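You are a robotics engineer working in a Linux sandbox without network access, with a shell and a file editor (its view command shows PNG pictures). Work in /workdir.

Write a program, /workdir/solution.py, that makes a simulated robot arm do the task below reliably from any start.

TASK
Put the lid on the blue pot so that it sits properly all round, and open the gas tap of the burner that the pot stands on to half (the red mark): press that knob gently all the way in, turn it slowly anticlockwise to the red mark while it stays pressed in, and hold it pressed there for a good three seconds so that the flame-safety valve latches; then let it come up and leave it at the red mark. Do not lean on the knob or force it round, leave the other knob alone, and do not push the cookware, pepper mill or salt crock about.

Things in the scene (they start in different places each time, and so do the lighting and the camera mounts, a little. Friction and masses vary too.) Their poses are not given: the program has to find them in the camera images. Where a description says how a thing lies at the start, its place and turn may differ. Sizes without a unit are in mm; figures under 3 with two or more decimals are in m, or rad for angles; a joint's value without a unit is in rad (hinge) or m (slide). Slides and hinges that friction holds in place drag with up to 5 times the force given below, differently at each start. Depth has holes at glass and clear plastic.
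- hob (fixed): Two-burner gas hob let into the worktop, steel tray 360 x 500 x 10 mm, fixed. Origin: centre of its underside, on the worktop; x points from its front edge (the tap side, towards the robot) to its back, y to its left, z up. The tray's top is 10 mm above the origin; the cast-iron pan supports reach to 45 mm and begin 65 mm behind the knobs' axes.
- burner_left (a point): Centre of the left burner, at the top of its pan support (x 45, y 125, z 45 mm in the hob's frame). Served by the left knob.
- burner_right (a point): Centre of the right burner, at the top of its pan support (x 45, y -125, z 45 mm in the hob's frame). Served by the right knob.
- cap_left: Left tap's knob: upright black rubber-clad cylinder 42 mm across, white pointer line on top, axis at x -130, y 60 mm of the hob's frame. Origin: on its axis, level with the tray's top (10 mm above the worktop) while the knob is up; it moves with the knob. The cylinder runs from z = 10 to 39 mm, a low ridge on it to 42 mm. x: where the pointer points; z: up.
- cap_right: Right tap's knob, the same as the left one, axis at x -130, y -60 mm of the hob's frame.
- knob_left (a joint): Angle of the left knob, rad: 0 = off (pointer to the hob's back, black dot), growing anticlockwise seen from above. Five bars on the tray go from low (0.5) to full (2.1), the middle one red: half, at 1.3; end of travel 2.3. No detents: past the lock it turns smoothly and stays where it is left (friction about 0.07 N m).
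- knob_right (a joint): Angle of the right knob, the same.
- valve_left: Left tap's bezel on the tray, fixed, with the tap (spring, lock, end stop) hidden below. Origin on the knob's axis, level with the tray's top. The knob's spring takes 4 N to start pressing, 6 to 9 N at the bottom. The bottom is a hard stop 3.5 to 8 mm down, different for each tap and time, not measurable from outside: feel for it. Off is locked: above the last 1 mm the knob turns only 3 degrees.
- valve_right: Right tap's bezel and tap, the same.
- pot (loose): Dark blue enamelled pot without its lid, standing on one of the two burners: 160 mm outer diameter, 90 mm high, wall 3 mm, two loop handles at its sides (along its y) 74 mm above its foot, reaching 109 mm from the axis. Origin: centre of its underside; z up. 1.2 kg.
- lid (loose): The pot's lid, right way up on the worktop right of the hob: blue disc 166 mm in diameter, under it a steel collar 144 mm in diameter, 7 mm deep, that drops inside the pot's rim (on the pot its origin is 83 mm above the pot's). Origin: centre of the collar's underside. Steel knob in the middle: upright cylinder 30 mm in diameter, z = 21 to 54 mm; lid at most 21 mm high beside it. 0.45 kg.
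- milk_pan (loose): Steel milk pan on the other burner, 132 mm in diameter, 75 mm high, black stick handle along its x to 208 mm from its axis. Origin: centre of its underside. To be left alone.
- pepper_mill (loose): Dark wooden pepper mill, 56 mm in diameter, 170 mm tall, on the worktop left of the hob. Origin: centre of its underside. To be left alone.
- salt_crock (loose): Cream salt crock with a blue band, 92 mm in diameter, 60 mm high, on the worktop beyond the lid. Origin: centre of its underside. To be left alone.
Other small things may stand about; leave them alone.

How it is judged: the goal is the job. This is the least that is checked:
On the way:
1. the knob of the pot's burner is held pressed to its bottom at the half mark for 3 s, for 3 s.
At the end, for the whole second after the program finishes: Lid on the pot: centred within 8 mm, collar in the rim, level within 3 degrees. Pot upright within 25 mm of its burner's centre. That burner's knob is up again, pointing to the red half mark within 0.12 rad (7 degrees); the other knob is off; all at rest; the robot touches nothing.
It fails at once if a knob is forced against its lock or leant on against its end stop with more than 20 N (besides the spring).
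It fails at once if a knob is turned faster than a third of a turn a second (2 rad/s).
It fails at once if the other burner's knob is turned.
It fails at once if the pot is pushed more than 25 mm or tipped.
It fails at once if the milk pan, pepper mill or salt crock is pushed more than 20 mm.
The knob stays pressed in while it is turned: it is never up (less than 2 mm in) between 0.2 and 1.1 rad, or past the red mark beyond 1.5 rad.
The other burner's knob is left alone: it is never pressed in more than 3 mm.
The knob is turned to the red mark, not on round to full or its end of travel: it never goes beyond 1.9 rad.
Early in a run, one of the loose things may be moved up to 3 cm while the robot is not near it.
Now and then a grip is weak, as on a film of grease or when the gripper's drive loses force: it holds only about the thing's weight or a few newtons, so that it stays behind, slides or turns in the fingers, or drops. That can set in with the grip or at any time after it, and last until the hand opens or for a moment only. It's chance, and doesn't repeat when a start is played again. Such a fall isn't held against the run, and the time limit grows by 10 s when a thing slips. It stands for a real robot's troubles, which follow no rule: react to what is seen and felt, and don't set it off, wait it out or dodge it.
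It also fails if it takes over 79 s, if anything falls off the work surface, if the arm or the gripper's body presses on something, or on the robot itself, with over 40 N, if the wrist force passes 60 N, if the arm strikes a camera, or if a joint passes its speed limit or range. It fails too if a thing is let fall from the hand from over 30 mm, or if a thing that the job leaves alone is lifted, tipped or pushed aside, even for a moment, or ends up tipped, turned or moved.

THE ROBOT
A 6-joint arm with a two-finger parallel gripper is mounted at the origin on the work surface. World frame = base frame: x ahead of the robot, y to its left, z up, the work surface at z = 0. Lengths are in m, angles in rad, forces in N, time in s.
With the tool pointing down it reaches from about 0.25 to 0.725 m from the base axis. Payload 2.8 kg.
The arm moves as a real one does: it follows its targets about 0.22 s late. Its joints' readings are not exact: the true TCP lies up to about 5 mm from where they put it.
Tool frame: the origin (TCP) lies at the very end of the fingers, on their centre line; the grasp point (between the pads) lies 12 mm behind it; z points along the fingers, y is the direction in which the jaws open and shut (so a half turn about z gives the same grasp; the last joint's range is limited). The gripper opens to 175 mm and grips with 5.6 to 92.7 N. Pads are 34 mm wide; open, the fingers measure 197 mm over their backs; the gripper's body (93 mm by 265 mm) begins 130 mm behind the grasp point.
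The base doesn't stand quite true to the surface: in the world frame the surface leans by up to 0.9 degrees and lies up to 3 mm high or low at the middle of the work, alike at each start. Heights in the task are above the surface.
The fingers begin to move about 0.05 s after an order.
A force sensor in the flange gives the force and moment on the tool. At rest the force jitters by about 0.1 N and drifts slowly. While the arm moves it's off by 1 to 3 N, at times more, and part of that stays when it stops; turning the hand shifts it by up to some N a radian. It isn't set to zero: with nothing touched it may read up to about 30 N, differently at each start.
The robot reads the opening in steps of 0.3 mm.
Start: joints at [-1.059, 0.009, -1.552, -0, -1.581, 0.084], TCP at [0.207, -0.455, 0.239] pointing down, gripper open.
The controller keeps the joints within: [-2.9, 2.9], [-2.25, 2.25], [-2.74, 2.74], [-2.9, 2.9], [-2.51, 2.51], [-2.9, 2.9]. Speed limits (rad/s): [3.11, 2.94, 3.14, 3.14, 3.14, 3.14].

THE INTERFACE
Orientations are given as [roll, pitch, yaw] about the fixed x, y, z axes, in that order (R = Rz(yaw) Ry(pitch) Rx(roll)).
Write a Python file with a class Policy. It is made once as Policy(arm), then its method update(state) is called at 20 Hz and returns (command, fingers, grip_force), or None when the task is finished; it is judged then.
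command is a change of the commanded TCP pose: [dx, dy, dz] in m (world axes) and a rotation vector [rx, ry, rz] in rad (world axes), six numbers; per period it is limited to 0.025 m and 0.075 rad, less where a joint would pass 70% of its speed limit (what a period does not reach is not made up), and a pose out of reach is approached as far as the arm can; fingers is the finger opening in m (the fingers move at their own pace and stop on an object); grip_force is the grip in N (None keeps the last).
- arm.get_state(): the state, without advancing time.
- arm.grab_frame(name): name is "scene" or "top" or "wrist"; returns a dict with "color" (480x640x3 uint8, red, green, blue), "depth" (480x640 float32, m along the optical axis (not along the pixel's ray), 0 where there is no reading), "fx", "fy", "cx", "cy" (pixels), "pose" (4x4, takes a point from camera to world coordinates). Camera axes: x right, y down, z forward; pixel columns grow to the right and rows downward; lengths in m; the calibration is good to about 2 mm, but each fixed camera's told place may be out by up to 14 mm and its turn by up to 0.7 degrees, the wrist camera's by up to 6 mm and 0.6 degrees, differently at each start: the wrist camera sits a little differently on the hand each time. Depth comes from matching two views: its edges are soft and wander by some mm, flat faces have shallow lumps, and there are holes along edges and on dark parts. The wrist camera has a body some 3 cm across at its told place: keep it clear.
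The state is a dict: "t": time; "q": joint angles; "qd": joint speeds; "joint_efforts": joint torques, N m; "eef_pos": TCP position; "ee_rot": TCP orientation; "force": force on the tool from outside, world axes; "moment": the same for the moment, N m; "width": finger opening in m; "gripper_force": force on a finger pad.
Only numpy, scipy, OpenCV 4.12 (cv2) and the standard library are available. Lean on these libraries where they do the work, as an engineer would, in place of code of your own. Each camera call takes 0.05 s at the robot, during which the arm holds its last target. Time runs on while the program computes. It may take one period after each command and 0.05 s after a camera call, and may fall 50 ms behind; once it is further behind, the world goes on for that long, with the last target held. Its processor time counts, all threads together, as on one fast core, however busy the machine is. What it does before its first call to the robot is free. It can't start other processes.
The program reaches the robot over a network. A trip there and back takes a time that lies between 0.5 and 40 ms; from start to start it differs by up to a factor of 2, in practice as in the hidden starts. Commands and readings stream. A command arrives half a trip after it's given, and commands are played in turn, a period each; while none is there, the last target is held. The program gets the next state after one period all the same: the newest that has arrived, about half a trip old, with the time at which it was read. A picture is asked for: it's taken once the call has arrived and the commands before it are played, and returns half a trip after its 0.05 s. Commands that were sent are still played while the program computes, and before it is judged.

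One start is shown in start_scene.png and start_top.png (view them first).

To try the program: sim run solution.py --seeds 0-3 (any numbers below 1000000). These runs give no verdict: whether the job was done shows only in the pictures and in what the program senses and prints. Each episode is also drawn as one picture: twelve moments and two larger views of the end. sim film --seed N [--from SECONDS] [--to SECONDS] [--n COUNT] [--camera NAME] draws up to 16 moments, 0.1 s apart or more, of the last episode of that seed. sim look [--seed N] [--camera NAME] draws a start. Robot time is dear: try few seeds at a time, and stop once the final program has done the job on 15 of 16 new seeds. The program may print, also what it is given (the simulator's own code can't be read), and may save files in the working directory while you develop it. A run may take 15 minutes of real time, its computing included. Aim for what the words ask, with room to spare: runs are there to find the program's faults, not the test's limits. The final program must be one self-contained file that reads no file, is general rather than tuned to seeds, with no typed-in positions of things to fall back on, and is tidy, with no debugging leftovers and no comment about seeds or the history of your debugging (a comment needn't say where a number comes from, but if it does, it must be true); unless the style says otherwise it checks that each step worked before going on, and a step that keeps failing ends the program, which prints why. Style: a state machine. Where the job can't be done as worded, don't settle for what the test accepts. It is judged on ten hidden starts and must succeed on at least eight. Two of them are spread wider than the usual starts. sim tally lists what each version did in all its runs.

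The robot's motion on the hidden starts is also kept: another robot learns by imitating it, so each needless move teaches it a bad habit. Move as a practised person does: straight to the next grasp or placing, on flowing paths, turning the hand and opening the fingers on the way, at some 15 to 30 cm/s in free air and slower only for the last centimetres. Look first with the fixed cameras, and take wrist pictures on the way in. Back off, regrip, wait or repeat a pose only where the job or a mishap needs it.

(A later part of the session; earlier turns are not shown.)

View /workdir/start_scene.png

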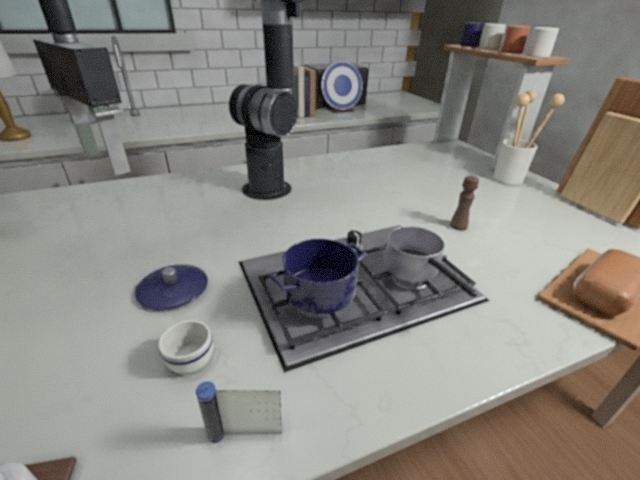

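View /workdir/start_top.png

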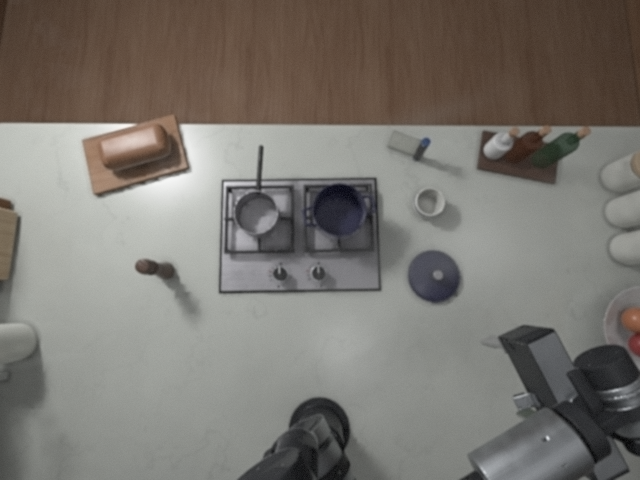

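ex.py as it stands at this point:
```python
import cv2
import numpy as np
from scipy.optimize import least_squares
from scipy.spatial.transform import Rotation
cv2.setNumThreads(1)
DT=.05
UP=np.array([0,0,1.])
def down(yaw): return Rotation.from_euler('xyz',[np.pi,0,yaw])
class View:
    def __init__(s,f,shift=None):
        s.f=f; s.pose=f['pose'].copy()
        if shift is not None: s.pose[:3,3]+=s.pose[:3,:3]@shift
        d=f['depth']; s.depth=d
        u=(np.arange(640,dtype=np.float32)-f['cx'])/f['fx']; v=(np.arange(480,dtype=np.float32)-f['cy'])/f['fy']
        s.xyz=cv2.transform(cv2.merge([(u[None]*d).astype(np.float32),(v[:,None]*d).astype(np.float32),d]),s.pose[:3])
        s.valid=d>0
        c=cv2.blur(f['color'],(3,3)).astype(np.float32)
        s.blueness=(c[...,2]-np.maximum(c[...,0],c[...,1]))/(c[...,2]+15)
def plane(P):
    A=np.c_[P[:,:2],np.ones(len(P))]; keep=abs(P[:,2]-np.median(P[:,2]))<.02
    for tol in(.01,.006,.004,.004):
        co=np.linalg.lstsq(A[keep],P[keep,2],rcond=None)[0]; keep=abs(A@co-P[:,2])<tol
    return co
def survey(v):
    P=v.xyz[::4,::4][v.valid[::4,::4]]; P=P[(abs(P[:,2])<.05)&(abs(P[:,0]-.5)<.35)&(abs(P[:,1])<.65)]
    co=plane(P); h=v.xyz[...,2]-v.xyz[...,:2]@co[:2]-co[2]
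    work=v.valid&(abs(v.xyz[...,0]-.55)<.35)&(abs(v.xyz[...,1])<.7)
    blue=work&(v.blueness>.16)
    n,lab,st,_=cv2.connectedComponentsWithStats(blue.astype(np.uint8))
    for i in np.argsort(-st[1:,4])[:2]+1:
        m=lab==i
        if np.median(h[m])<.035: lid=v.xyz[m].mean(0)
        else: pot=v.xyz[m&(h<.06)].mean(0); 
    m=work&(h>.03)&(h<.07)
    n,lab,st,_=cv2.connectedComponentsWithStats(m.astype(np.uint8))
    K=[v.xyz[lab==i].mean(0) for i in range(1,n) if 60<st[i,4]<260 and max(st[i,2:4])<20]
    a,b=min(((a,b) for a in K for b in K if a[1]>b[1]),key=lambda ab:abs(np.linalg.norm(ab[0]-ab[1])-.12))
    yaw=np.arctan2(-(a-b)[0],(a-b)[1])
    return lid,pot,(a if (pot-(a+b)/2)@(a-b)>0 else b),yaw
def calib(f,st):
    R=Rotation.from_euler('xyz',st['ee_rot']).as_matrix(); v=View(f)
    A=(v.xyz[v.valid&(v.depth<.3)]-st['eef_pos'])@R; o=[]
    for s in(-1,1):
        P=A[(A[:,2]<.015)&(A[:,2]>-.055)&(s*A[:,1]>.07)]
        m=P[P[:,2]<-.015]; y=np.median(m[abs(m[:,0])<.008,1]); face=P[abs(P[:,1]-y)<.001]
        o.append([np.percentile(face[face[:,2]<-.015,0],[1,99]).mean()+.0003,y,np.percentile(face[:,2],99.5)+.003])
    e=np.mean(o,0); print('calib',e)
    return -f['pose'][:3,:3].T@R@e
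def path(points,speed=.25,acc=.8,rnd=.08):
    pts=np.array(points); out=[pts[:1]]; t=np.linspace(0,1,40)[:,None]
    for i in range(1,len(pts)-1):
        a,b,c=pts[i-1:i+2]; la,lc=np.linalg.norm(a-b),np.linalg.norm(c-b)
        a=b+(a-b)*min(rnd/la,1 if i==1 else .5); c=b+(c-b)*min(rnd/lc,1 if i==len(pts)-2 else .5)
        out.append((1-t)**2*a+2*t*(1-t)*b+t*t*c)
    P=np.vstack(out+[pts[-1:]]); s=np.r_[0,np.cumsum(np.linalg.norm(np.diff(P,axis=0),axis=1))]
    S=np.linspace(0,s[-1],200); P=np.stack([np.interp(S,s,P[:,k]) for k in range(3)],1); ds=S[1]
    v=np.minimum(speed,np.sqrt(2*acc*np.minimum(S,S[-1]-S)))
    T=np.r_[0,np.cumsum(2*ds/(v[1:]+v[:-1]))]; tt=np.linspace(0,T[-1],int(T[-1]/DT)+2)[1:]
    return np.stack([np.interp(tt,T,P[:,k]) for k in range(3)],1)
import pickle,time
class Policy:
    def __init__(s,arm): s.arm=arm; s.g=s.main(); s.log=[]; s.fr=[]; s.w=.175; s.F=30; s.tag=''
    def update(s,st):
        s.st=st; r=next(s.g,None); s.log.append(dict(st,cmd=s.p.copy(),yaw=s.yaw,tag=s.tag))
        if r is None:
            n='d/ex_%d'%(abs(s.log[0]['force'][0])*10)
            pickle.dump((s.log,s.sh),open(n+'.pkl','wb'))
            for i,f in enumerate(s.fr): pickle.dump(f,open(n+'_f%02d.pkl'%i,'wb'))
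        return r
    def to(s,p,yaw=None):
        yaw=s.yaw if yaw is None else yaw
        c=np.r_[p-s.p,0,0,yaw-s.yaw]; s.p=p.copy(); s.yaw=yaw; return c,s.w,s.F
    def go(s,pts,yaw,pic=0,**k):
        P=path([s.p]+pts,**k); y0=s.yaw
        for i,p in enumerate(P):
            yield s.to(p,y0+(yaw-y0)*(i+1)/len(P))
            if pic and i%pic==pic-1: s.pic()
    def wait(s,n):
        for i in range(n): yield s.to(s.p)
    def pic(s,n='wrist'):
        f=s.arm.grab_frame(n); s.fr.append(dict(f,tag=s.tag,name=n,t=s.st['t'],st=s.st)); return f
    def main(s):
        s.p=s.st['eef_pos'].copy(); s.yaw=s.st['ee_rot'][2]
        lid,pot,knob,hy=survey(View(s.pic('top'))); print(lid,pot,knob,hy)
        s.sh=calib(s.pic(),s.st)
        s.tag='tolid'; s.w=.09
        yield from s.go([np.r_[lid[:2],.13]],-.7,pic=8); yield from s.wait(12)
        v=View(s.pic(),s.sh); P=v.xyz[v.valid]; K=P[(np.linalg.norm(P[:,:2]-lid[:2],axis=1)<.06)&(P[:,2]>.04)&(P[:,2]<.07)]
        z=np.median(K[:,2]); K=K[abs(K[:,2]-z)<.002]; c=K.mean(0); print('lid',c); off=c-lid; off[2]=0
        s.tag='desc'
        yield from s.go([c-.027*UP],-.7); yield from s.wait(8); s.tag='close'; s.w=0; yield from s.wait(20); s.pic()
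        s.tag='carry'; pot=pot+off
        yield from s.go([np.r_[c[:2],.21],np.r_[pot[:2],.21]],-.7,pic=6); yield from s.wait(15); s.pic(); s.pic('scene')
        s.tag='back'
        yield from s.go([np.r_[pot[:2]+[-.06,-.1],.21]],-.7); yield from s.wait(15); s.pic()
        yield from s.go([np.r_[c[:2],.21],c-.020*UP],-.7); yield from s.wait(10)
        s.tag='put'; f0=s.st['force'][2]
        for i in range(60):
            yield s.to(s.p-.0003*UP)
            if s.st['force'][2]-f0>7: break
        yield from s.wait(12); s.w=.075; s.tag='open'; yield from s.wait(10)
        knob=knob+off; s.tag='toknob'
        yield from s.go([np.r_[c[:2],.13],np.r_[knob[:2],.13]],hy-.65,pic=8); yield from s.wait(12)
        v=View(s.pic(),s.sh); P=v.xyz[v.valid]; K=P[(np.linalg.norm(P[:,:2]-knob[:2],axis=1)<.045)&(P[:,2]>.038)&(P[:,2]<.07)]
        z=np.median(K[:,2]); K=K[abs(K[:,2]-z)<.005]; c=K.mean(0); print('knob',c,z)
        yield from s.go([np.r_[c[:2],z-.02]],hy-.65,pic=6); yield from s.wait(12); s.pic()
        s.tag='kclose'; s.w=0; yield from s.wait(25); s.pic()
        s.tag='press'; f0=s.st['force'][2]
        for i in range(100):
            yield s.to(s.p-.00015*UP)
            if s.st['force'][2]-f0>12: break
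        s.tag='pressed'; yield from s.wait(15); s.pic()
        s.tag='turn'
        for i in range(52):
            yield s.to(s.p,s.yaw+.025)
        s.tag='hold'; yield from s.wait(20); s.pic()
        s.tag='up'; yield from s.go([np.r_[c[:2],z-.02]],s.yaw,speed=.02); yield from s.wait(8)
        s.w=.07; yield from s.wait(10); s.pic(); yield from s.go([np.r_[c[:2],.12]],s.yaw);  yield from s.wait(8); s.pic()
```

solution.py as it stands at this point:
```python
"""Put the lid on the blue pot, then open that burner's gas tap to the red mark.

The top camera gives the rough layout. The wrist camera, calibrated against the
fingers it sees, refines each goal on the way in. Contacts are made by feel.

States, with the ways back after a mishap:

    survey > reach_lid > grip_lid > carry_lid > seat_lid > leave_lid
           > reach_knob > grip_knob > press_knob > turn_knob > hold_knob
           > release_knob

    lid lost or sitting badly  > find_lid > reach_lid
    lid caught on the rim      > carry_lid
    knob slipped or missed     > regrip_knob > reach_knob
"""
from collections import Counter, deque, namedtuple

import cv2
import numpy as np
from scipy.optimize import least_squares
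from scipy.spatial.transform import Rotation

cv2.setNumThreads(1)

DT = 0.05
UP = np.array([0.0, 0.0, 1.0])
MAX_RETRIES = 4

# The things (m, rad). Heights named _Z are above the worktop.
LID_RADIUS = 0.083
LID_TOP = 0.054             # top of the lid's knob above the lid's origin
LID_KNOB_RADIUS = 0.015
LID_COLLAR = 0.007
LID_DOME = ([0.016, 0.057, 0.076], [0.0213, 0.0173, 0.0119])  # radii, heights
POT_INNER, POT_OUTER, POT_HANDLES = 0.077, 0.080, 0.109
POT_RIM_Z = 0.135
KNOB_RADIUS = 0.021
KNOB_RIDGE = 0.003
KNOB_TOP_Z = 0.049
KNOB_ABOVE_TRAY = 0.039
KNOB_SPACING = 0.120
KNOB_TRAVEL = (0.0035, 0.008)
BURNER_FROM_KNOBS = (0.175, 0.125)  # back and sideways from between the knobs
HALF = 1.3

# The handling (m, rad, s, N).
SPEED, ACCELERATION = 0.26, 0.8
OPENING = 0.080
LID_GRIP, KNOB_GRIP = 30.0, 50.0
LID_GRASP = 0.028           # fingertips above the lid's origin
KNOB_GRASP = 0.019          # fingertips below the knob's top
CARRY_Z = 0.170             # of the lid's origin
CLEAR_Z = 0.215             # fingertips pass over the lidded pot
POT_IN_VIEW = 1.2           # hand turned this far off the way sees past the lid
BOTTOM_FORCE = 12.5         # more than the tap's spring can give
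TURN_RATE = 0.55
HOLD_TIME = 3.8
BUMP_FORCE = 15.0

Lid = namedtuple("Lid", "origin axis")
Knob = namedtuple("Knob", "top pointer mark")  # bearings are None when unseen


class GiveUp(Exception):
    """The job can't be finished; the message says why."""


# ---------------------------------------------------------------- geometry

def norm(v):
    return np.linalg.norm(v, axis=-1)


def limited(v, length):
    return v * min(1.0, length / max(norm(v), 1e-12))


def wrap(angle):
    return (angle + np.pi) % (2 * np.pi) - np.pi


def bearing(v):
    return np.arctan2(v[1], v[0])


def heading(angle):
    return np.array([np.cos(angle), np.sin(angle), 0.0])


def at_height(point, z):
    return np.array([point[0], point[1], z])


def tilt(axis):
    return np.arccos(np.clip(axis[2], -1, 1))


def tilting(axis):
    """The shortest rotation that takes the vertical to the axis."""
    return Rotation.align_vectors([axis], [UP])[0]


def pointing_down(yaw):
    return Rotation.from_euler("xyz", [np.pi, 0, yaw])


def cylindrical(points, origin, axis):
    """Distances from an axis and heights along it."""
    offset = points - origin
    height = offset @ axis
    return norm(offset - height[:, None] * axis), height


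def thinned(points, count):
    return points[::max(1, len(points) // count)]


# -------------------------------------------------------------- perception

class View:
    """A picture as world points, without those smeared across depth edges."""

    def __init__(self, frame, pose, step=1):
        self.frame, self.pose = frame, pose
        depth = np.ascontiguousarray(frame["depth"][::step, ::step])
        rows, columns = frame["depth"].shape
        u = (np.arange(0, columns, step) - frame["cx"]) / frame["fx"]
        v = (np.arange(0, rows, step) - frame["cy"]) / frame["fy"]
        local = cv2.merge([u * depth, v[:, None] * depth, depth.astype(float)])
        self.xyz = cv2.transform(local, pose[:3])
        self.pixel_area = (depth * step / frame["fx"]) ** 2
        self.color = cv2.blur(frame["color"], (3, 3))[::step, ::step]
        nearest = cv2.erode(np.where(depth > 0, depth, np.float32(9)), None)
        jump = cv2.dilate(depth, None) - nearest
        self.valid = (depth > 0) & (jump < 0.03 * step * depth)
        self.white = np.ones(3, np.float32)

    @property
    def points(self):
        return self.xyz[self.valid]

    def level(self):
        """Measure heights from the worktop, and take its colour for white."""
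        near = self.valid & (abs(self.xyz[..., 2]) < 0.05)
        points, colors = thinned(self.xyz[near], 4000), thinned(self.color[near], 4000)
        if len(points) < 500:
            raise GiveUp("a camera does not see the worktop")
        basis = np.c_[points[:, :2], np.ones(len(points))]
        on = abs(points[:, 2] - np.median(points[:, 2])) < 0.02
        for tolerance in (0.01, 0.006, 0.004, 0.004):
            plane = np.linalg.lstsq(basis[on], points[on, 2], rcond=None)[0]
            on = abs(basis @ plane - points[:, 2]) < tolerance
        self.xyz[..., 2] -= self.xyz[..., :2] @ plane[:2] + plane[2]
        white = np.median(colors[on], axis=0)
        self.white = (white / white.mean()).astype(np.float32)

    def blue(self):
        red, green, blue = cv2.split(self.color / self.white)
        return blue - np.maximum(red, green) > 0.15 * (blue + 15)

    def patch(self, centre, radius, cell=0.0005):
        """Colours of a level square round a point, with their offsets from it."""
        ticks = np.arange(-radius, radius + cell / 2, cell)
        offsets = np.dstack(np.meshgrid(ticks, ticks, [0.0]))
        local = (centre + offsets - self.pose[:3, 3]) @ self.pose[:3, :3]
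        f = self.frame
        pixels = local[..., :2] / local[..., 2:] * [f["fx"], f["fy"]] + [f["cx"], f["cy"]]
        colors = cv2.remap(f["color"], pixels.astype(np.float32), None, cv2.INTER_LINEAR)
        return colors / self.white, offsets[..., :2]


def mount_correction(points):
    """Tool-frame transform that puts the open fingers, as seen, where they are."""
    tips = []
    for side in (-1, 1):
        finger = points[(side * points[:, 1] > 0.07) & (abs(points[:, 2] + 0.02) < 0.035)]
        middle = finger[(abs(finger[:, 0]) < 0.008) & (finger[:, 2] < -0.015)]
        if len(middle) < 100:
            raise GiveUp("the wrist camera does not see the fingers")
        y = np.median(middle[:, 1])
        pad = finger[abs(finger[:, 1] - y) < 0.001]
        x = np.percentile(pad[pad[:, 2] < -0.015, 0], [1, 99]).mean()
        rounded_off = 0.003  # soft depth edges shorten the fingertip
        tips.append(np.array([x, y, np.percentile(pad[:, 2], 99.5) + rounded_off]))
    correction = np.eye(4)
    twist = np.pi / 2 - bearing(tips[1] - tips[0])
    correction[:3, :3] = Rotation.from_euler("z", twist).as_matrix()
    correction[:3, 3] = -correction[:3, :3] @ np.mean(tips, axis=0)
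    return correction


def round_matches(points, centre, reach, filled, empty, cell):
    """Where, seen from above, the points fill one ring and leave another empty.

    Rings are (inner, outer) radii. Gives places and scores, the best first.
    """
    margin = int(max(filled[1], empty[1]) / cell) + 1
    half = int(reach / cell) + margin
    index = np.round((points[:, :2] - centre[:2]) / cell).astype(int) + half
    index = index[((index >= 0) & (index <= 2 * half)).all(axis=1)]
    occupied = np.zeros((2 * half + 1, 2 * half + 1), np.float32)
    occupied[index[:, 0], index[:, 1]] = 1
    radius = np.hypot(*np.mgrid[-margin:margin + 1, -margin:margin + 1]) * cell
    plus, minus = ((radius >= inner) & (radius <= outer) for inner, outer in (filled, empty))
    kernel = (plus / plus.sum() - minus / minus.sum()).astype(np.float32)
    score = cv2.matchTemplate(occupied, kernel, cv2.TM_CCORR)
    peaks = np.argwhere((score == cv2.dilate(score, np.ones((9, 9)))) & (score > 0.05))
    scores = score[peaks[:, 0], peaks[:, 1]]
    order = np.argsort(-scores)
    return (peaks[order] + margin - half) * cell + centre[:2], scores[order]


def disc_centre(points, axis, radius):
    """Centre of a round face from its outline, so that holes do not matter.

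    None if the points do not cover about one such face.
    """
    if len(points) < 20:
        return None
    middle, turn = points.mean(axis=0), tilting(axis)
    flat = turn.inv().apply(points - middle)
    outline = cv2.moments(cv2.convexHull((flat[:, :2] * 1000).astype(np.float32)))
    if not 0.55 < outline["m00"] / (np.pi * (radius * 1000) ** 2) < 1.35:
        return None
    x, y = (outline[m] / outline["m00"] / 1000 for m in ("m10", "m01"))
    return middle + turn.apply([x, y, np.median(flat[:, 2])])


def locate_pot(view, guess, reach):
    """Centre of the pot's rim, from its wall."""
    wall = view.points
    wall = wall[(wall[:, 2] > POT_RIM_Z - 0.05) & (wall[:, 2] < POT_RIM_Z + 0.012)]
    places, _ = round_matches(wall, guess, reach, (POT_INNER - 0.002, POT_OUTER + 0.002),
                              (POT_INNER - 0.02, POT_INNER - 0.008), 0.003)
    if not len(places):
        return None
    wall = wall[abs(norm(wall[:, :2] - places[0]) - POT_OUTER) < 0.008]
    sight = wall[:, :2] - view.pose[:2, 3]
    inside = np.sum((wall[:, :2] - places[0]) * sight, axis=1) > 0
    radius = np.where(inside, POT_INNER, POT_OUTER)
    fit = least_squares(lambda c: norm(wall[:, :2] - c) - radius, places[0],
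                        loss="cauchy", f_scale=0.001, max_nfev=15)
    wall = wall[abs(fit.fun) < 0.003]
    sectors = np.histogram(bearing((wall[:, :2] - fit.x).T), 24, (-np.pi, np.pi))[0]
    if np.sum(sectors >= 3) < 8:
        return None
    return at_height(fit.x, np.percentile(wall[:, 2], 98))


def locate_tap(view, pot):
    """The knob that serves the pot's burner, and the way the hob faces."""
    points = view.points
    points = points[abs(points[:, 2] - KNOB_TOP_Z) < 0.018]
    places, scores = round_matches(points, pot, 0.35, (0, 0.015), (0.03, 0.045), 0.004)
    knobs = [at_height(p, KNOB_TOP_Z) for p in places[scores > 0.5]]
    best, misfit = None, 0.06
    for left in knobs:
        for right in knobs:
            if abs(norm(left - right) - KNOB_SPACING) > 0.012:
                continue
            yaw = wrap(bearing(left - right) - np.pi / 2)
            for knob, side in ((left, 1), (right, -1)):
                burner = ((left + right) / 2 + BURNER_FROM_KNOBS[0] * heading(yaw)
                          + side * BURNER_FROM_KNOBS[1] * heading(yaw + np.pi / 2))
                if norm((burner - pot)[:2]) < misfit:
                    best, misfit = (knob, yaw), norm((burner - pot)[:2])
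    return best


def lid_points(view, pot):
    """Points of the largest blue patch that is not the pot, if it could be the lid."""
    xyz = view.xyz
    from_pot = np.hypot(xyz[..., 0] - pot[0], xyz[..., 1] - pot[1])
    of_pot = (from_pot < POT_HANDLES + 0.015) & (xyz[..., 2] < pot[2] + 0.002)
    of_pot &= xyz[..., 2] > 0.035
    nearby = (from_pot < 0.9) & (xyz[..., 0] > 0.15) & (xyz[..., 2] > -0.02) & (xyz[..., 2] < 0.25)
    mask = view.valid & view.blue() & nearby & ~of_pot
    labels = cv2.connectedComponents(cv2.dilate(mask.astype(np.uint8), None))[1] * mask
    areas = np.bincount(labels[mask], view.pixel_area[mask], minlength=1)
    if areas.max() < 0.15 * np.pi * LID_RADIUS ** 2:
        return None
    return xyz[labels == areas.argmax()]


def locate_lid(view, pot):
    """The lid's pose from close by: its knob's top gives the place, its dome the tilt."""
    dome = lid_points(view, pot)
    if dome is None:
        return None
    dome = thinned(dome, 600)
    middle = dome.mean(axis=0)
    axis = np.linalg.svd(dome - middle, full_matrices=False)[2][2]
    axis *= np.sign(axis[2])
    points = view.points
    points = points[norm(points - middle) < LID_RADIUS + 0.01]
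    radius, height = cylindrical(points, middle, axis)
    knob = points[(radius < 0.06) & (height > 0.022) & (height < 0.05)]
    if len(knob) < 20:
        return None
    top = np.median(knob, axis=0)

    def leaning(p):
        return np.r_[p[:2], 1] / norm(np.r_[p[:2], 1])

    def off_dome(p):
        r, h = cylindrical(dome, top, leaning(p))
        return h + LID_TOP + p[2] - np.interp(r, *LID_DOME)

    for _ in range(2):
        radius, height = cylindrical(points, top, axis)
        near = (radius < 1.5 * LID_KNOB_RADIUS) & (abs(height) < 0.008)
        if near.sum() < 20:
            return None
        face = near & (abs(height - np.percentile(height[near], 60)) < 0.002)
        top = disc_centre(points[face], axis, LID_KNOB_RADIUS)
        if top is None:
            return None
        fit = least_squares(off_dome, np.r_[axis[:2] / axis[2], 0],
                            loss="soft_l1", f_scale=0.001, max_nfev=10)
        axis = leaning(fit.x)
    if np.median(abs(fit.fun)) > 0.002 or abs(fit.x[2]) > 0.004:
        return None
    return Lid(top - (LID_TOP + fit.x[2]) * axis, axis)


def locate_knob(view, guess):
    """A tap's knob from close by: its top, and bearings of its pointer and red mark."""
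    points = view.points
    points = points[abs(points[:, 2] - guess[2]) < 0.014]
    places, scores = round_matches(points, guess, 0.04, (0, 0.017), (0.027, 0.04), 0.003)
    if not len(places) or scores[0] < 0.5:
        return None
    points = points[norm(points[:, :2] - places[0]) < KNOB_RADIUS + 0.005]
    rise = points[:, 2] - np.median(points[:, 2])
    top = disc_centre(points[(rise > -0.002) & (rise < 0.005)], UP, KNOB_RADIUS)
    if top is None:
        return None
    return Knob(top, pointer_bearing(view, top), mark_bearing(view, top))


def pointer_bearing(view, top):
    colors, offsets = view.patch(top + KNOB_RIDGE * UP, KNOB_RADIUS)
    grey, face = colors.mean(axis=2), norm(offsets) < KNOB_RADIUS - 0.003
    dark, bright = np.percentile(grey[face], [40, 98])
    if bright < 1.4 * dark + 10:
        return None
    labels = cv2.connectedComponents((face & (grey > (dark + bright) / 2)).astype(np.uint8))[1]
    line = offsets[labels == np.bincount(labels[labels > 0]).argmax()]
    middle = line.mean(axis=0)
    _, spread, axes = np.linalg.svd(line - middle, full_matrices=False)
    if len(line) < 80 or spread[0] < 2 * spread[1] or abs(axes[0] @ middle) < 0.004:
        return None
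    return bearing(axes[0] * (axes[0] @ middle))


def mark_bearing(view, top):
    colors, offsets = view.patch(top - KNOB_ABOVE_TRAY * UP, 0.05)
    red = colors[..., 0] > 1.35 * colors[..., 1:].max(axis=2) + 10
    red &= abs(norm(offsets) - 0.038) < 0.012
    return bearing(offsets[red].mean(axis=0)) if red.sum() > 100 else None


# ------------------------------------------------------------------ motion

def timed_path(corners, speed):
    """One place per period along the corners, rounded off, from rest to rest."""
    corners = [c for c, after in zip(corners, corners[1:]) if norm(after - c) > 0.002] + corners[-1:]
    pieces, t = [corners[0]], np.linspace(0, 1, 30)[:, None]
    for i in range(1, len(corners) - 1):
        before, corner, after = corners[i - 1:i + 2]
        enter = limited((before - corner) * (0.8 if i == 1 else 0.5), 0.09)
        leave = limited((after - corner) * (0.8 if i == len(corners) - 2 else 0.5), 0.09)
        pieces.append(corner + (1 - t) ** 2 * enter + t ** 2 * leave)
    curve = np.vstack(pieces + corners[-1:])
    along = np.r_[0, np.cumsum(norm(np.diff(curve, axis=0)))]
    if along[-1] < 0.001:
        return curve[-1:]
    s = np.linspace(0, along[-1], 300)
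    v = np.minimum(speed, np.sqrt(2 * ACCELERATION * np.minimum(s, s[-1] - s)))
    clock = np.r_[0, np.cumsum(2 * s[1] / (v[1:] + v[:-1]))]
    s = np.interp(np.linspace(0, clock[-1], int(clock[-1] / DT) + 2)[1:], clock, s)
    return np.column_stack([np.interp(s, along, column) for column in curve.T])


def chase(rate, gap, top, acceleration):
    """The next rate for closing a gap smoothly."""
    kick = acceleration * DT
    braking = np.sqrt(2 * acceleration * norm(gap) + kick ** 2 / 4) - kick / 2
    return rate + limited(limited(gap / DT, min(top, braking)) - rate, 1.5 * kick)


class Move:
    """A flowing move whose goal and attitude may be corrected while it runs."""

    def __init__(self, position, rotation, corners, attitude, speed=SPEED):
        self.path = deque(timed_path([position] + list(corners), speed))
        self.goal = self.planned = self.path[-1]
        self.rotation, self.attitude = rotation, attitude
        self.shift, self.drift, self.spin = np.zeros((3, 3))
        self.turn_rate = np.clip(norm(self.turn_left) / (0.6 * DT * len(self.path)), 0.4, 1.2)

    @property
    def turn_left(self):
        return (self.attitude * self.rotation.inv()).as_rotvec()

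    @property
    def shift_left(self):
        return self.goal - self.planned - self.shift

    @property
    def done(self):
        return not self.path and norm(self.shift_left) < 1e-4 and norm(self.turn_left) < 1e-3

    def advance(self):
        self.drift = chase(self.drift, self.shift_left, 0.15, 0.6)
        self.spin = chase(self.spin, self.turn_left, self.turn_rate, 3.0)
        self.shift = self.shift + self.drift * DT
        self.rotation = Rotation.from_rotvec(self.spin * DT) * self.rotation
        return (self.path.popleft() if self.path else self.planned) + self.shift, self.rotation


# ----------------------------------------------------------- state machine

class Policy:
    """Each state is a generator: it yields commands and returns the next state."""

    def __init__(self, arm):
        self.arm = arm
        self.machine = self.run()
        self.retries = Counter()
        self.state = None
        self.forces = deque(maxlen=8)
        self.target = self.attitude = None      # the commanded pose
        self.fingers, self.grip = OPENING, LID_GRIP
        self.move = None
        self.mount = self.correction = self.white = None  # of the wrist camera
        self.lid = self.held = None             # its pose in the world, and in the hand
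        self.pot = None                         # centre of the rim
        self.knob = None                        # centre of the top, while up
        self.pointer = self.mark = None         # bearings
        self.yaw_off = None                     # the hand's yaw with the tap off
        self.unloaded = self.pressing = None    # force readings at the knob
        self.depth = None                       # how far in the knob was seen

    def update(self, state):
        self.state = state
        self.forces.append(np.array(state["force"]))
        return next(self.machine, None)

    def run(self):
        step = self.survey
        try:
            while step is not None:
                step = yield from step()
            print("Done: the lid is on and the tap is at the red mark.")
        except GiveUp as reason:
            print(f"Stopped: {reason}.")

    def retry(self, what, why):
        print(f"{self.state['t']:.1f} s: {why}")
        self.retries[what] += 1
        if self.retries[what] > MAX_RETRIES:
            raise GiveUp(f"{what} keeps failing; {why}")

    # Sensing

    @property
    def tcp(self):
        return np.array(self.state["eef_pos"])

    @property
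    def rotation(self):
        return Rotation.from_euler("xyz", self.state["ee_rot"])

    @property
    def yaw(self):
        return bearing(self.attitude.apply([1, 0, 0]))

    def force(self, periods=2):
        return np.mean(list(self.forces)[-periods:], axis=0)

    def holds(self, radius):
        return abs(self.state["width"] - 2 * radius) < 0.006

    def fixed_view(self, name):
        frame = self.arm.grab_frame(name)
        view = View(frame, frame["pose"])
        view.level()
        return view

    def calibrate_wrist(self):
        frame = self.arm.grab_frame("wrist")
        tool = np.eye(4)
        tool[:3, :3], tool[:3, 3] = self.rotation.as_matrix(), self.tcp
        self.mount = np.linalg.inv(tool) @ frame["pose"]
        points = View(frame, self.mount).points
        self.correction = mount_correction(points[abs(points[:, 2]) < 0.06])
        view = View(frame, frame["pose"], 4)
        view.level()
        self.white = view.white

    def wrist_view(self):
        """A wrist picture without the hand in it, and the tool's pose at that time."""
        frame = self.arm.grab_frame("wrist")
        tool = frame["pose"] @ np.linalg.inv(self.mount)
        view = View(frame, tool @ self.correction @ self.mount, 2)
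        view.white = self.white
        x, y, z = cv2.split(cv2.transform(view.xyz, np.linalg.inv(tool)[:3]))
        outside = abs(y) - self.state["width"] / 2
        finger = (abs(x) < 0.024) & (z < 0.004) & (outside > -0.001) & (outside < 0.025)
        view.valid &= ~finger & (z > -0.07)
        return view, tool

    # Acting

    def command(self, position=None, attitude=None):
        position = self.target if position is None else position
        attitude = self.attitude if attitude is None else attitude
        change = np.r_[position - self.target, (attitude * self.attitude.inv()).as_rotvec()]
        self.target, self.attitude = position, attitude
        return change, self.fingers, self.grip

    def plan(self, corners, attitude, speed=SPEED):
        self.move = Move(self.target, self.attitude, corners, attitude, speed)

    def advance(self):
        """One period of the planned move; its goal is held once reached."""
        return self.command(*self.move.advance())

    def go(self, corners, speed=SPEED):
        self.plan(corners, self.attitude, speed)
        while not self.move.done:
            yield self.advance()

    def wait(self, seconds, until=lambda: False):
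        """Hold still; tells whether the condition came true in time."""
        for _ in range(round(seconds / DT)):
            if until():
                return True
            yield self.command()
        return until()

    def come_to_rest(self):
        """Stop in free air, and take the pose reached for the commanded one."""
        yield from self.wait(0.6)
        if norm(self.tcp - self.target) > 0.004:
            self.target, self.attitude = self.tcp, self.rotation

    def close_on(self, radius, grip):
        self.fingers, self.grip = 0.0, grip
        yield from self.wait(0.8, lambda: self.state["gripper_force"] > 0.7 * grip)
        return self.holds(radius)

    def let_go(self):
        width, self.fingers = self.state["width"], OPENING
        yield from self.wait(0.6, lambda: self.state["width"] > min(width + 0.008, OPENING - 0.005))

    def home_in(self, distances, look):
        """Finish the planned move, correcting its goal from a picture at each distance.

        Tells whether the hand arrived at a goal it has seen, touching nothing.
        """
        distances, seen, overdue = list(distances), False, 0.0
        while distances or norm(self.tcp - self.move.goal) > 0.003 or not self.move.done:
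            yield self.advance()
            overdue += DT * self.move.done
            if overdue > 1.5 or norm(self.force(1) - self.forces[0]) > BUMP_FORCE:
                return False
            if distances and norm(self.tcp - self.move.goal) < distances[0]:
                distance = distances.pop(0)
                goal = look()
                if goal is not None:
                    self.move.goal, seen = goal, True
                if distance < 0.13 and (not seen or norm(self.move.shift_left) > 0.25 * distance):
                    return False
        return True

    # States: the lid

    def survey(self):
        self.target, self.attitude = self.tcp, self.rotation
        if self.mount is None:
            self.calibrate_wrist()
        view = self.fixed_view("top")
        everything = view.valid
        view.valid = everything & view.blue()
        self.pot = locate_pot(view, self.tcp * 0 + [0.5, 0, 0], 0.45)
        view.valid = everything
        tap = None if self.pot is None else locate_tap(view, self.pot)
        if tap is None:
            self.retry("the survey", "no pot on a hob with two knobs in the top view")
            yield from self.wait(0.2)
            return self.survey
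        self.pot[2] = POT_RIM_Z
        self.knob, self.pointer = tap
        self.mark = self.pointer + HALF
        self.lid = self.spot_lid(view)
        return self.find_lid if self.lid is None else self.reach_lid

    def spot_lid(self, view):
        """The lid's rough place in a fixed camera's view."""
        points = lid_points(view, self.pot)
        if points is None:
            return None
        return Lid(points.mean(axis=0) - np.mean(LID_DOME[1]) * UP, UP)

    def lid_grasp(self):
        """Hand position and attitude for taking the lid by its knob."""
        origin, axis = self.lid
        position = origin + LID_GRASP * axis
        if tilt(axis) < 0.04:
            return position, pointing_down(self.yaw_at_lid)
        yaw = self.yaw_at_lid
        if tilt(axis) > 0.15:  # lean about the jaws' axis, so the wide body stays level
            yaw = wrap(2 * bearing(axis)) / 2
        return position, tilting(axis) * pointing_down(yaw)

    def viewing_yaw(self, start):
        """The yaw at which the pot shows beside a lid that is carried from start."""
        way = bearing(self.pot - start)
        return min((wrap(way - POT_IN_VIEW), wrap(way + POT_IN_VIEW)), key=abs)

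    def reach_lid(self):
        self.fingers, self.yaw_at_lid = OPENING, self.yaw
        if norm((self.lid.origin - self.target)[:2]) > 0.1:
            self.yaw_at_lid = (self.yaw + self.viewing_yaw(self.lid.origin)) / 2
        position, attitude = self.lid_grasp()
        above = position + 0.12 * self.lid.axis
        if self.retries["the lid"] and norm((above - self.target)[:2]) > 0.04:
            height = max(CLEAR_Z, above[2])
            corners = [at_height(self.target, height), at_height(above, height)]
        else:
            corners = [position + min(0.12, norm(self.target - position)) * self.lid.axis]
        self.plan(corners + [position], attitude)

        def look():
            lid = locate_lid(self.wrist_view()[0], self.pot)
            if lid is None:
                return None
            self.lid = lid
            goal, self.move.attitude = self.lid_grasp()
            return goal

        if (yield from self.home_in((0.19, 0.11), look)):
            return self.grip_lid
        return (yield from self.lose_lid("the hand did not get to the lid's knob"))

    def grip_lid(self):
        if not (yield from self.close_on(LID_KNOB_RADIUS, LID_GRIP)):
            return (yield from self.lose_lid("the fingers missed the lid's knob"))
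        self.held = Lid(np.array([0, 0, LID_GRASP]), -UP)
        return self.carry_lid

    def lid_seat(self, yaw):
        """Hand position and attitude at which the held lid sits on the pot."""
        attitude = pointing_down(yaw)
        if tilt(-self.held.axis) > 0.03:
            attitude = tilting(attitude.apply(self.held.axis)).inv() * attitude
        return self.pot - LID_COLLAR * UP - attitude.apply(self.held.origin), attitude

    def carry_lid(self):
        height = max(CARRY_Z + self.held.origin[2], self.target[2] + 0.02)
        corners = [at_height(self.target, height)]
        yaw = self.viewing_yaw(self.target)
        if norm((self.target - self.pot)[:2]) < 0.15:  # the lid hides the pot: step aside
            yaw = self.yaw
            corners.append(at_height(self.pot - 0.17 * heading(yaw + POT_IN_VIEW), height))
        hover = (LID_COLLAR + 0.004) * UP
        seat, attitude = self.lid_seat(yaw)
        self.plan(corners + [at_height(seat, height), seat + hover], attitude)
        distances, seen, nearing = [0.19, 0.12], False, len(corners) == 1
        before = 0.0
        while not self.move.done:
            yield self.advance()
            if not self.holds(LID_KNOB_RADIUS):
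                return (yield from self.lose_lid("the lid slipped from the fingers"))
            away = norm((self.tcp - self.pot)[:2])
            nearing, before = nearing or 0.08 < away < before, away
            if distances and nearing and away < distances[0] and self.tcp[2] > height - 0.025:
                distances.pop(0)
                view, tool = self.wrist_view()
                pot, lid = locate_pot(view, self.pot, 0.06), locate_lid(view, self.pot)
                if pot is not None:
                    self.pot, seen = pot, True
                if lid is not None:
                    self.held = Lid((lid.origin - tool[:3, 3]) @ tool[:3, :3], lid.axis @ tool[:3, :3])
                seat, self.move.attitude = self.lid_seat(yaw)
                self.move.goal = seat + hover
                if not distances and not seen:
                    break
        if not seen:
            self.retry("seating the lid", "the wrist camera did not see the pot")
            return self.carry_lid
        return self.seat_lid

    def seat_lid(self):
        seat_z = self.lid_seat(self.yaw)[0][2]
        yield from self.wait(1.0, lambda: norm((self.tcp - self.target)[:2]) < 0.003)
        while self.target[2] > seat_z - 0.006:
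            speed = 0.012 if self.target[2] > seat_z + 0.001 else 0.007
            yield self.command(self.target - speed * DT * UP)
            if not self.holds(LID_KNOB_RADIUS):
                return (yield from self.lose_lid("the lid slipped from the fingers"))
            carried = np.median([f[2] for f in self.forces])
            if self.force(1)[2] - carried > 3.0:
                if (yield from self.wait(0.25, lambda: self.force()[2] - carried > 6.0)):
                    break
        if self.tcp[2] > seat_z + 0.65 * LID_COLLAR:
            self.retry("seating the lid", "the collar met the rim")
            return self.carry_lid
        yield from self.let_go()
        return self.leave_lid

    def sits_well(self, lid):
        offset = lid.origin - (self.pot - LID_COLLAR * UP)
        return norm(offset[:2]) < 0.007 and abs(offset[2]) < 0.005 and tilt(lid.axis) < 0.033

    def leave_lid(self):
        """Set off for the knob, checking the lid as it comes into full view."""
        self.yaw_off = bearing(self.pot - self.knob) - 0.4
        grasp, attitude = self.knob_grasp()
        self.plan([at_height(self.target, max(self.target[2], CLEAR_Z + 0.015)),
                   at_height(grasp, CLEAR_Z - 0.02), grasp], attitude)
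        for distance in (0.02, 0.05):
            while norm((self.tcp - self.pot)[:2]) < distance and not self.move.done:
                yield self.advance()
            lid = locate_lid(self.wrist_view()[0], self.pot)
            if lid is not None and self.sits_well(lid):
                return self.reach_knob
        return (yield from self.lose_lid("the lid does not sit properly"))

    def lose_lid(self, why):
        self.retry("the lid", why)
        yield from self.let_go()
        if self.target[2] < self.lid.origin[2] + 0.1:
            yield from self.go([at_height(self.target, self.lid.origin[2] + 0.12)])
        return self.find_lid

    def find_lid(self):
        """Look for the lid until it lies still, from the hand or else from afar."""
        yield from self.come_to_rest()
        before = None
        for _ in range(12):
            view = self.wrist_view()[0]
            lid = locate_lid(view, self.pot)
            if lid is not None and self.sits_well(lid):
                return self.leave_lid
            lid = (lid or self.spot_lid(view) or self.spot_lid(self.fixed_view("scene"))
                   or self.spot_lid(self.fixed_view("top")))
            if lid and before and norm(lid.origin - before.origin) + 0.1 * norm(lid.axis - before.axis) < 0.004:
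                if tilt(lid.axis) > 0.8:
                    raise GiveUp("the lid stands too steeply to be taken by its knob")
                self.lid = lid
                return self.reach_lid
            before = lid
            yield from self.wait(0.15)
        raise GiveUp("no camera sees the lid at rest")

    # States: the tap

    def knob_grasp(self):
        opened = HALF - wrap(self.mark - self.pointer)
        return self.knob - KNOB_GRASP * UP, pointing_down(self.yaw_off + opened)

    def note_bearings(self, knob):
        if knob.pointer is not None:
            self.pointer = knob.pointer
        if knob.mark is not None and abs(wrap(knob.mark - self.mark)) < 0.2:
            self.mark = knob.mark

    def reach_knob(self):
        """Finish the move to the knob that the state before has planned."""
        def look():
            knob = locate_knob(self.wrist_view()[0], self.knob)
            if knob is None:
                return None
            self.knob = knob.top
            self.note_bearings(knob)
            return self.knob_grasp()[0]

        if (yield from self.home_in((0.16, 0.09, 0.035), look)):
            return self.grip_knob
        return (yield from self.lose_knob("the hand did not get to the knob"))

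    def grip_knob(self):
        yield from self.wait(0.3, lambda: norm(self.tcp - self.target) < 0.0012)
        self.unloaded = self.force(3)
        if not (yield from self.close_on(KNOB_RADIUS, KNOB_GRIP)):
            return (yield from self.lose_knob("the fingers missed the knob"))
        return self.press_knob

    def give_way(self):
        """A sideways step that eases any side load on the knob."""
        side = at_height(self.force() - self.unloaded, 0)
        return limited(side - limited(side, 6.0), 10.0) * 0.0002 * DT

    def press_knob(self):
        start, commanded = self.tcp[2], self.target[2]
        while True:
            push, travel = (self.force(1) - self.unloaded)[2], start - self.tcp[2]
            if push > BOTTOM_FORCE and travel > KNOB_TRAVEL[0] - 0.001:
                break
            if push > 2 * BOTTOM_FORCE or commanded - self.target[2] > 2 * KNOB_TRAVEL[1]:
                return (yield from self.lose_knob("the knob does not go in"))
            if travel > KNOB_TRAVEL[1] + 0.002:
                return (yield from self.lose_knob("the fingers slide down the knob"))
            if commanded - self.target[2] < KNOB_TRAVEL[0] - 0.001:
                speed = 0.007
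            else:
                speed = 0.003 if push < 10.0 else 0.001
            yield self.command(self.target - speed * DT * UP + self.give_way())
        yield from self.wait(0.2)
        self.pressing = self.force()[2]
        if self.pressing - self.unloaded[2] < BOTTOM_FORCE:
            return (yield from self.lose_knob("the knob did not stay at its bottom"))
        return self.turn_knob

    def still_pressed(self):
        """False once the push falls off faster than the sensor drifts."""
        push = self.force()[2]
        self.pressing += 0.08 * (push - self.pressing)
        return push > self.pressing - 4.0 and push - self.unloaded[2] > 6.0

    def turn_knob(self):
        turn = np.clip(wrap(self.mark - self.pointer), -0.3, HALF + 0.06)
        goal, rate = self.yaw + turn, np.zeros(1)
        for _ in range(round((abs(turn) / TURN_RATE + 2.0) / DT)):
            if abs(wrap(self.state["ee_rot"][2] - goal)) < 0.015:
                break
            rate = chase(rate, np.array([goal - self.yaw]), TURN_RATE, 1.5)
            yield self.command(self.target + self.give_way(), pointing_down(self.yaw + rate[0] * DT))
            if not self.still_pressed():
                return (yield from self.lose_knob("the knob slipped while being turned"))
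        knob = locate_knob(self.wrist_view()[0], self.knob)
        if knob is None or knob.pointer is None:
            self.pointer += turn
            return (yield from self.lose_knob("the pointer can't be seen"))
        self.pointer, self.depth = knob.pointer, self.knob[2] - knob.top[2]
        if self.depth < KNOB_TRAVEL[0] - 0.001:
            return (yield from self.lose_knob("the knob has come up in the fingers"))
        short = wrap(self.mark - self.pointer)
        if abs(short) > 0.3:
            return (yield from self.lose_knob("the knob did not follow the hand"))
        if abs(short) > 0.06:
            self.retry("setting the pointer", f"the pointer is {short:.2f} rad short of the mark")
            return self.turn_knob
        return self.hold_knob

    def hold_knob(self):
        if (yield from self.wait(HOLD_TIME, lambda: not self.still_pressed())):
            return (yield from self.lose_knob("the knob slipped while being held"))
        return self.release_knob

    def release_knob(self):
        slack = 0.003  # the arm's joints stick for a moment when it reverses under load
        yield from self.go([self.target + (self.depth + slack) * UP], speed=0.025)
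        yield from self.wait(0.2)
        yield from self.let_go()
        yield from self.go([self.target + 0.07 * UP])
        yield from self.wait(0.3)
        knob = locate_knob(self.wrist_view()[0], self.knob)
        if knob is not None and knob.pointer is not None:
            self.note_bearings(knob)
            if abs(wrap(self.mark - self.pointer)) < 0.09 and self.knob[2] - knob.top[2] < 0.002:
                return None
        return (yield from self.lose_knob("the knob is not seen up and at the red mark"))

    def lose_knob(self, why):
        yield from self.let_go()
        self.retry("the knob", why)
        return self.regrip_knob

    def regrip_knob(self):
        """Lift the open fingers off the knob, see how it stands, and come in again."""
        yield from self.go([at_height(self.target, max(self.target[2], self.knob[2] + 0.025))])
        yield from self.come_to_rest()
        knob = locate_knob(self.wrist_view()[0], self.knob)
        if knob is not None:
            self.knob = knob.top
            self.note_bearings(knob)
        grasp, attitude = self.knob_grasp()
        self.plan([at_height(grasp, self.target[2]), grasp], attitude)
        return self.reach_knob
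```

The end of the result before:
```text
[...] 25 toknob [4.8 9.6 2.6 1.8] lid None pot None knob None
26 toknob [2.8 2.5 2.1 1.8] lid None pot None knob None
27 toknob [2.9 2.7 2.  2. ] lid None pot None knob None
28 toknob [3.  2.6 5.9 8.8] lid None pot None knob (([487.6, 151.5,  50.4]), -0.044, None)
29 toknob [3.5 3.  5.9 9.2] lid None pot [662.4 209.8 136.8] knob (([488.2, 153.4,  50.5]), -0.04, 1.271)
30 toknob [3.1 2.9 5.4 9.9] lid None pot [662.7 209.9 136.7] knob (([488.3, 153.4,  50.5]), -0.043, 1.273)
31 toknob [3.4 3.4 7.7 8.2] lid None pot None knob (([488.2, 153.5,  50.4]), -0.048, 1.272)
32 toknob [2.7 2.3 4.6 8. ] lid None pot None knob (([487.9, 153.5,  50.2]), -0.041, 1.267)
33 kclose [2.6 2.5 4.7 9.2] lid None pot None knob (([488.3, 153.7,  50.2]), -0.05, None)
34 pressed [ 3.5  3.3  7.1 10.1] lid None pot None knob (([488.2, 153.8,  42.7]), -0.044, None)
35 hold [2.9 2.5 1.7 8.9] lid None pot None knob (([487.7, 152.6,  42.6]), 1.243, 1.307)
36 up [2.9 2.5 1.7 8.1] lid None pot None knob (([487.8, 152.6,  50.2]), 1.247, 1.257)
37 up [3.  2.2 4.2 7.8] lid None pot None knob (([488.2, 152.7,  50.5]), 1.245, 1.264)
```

```bash
cd /workdir; python3 - <<'E'
s=open('solution.py').read()
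s=s.replace("rounded_off = 0.003","rounded_off = 0.005")
s=s.replace("locate_pot(view, self.tcp * 0 + [0.5, 0, 0], 0.45)","locate_pot(view, *WORKSPACE)")
s=s.replace("MAX_RETRIES = 4\n","MAX_RETRIES = 4\nWORKSPACE = (np.array([0.45, 0.0, 0.0]), 0.45)  # middle and half width of the search\n")
s=s.replace("        self.pot = None                         # centre","        self.yaw_at_lid = None\n        self.pot = None                         # centre")
open('solution.py','w').write(s)
E
cat > tail.py <<'E'

import pickle, os
np.set_printoptions(precision=1,suppress=True,linewidth=200)
_P=Policy
class _Arm:
    def __init__(s,a,p): s.a=a; s.p=p
    def grab_frame(s,n):
        f=s.a.grab_frame(n); s.p.fr.append(dict(f,tag=s.p.tag,name=n,t=s.p.state['t'],st=s.p.state)); return f
_msgs=[]
def _wrapf(name,fmt):
    f=globals()[name]
    def g(*a):
        r=f(*a); _msgs.append(name[7:]+' '+('None' if r is None else fmt(r))); return r
    globals()[name]=g
_r=lambda x: 'None' if x is None else '%.3f'%x
_wrapf('locate_lid',lambda l:'%s tilt%s'%(l.origin*1e3,np.degrees(l.axis[:2])))
_wrapf('locate_pot',lambda p:str(p*1e3))
_wrapf('locate_knob',lambda k:'%s p %s m %s'%(k.top*1e3,_r(k.pointer),_r(k.mark)))
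class Policy(_P):
    def __init__(s,arm):
        s.fr=[]; s.log=[]; s.tag=''; s.line=''
        super().__init__(_Arm(arm,s))
    def update(s,st):
        r=super().update(st)
        fr=s.machine.gi_frame
        tag=fr.f_locals['step'].__name__ if fr else 'end'
        if _msgs: s.line+=' | '+'; '.join(_msgs); _msgs.clear()
        if tag!=s.tag:
            if s.tag in('press_knob','turn_knob','hold_knob'): s.line+=' F %s'%(s.force()-s.unloaded)
            if s.tag=='seat_lid': s.line+=' dz %.1f held %s'%((s.tcp[2]-s.lid_seat(s.yaw)[0][2])*1e3,s.held.origin*1e3)
            if s.tag=='': s.line+=' corr %s'%(s.correction[:3,3]*1e3)
            print(s.line); s.line='%.2f %s'%(st['t'],tag); s.tag=tag
        s.log.append(dict(st,cmd=s.target.copy(),yaw=s.yaw,tag=tag))
        if r is None:
            n='d/r_%d'%(abs(s.log[0]['force'][0])*100); print(s.line,n)
            pickle.dump((s.log,None),open(n+'.pkl','wb'))
            for i,f in enumerate(s.fr): pickle.dump(f,open(n+'_f%02d.pkl'%i,'wb'))
        return r
E
cat solution.py tail.py > dev.py; sim run dev.py --seeds 0-1
```

```text
seed 0: ran (21.72 s, 0.07 s of it while the program computed)
  peaks (forces smoothed over 0.04 s; joint_speed as a share of its limit): {'wrist_N': 31.09, 'joint_speed': 0.27}
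  printed:
     | pot [645.6 -85.2 122.1] corr [ 3.  -0.8  2.5]
    0.00 reach_lid | lid [ 470.7 -395.3    1.3] tilt[-0.8 -0.6] | lid [ 471.2 -394.9    0.8] tilt[-0.4 -0.6]
    2.32 grip_lid
    2.62 carry_lid | pot [641.7 -81.5 138.2]; lid [ 558.8 -238.9  168.1] tilt[ 0.1 -0.9] | pot [641.  -81.7 138.4]; lid [ 589.8 -178.9  169.5] tilt[ 0.1 -0.8]
    5.03 seat_lid dz -1.2 held [-0.2 -0.9 29.1]
    6.67 leave_lid | lid [641.5 -81.9 130.9] tilt[-0.4 -0.7]
    7.28 reach_knob | knob [473.7  -2.   51.4] p -0.100 m None | knob [473.4  -2.6  51.6] p -0.106 m None | knob [473.2  -2.7  51.6] p -0.100 m None
    8.82 grip_knob
    9.32 press_knob F [-5.  -1.5 15.3]
    11.97 turn_knob | knob [472.8  -3.1  43.5] p 1.178 m 1.285 F [-10.1  -5.6  29. ]
    14.78 hold_knob F [-11.   -1.9  28.8]
    Done: the lid is on and the tap is at the red mark.
    18.62 release_knob | knob [472.5  -2.7  51.6] p 1.196 m 1.222
    20.38 end d/r_966
seed 1: ran (21.47 s)
  peaks (forces smoothed over 0.04 s; joint_speed as a share of its limit): {'wrist_N': 18.84, 'joint_speed': 0.29}
  printed:
     | pot [647.3 -10.7 121.1] corr [1.9 4.8 2.1]
    0.00 reach_lid | lid [ 488.2 -478.7    0.3] tilt[-0.4 -0.3] | lid [ 489.3 -478.2    0.4] tilt[-0.2 -0.3]
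    2.26 grip_lid
    2.56 carry_lid | pot [657.8 -25.  137.6]; lid [ 586.4 -187.3  168.9] tilt[ 0.4 -0.3] | pot [657.4 -25.2 137.7]; lid [ 610.6 -127.6  171.5] tilt[-0.  -0.2]
    5.51 seat_lid dz -0.6 held [-0.5 -1.3 29.1]
    7.01 leave_lid | lid [657.6 -26.1 130.9] tilt[-0.2 -0.5]
    7.61 reach_knob | knob [477.4  28.4  51.6] p 0.089 m None | knob [477.   27.9  51.6] p 0.092 m None | knob [477.   27.5  51.5] p 0.091 m 1.401
    9.22 grip_knob
    9.72 press_knob F [-2.6  1.  15.8]
    11.82 turn_knob | knob [477.2  26.8  45.5] p 1.377 m 1.452 F [-3.7  3.3 16.1]
    14.62 hold_knob F [-3.8  3.  16.3]
    Done: the lid is on and the tap is at the red mark.
    18.47 release_knob | knob [477.2  26.3  51.6] p 1.392 m None
    20.12 end d/r_285
seed 0 drawn, picture: /workdir/pics/film_10_0.png
seed 1 drawn, picture: /workdir/pics/film_10_1.png
2 run
```

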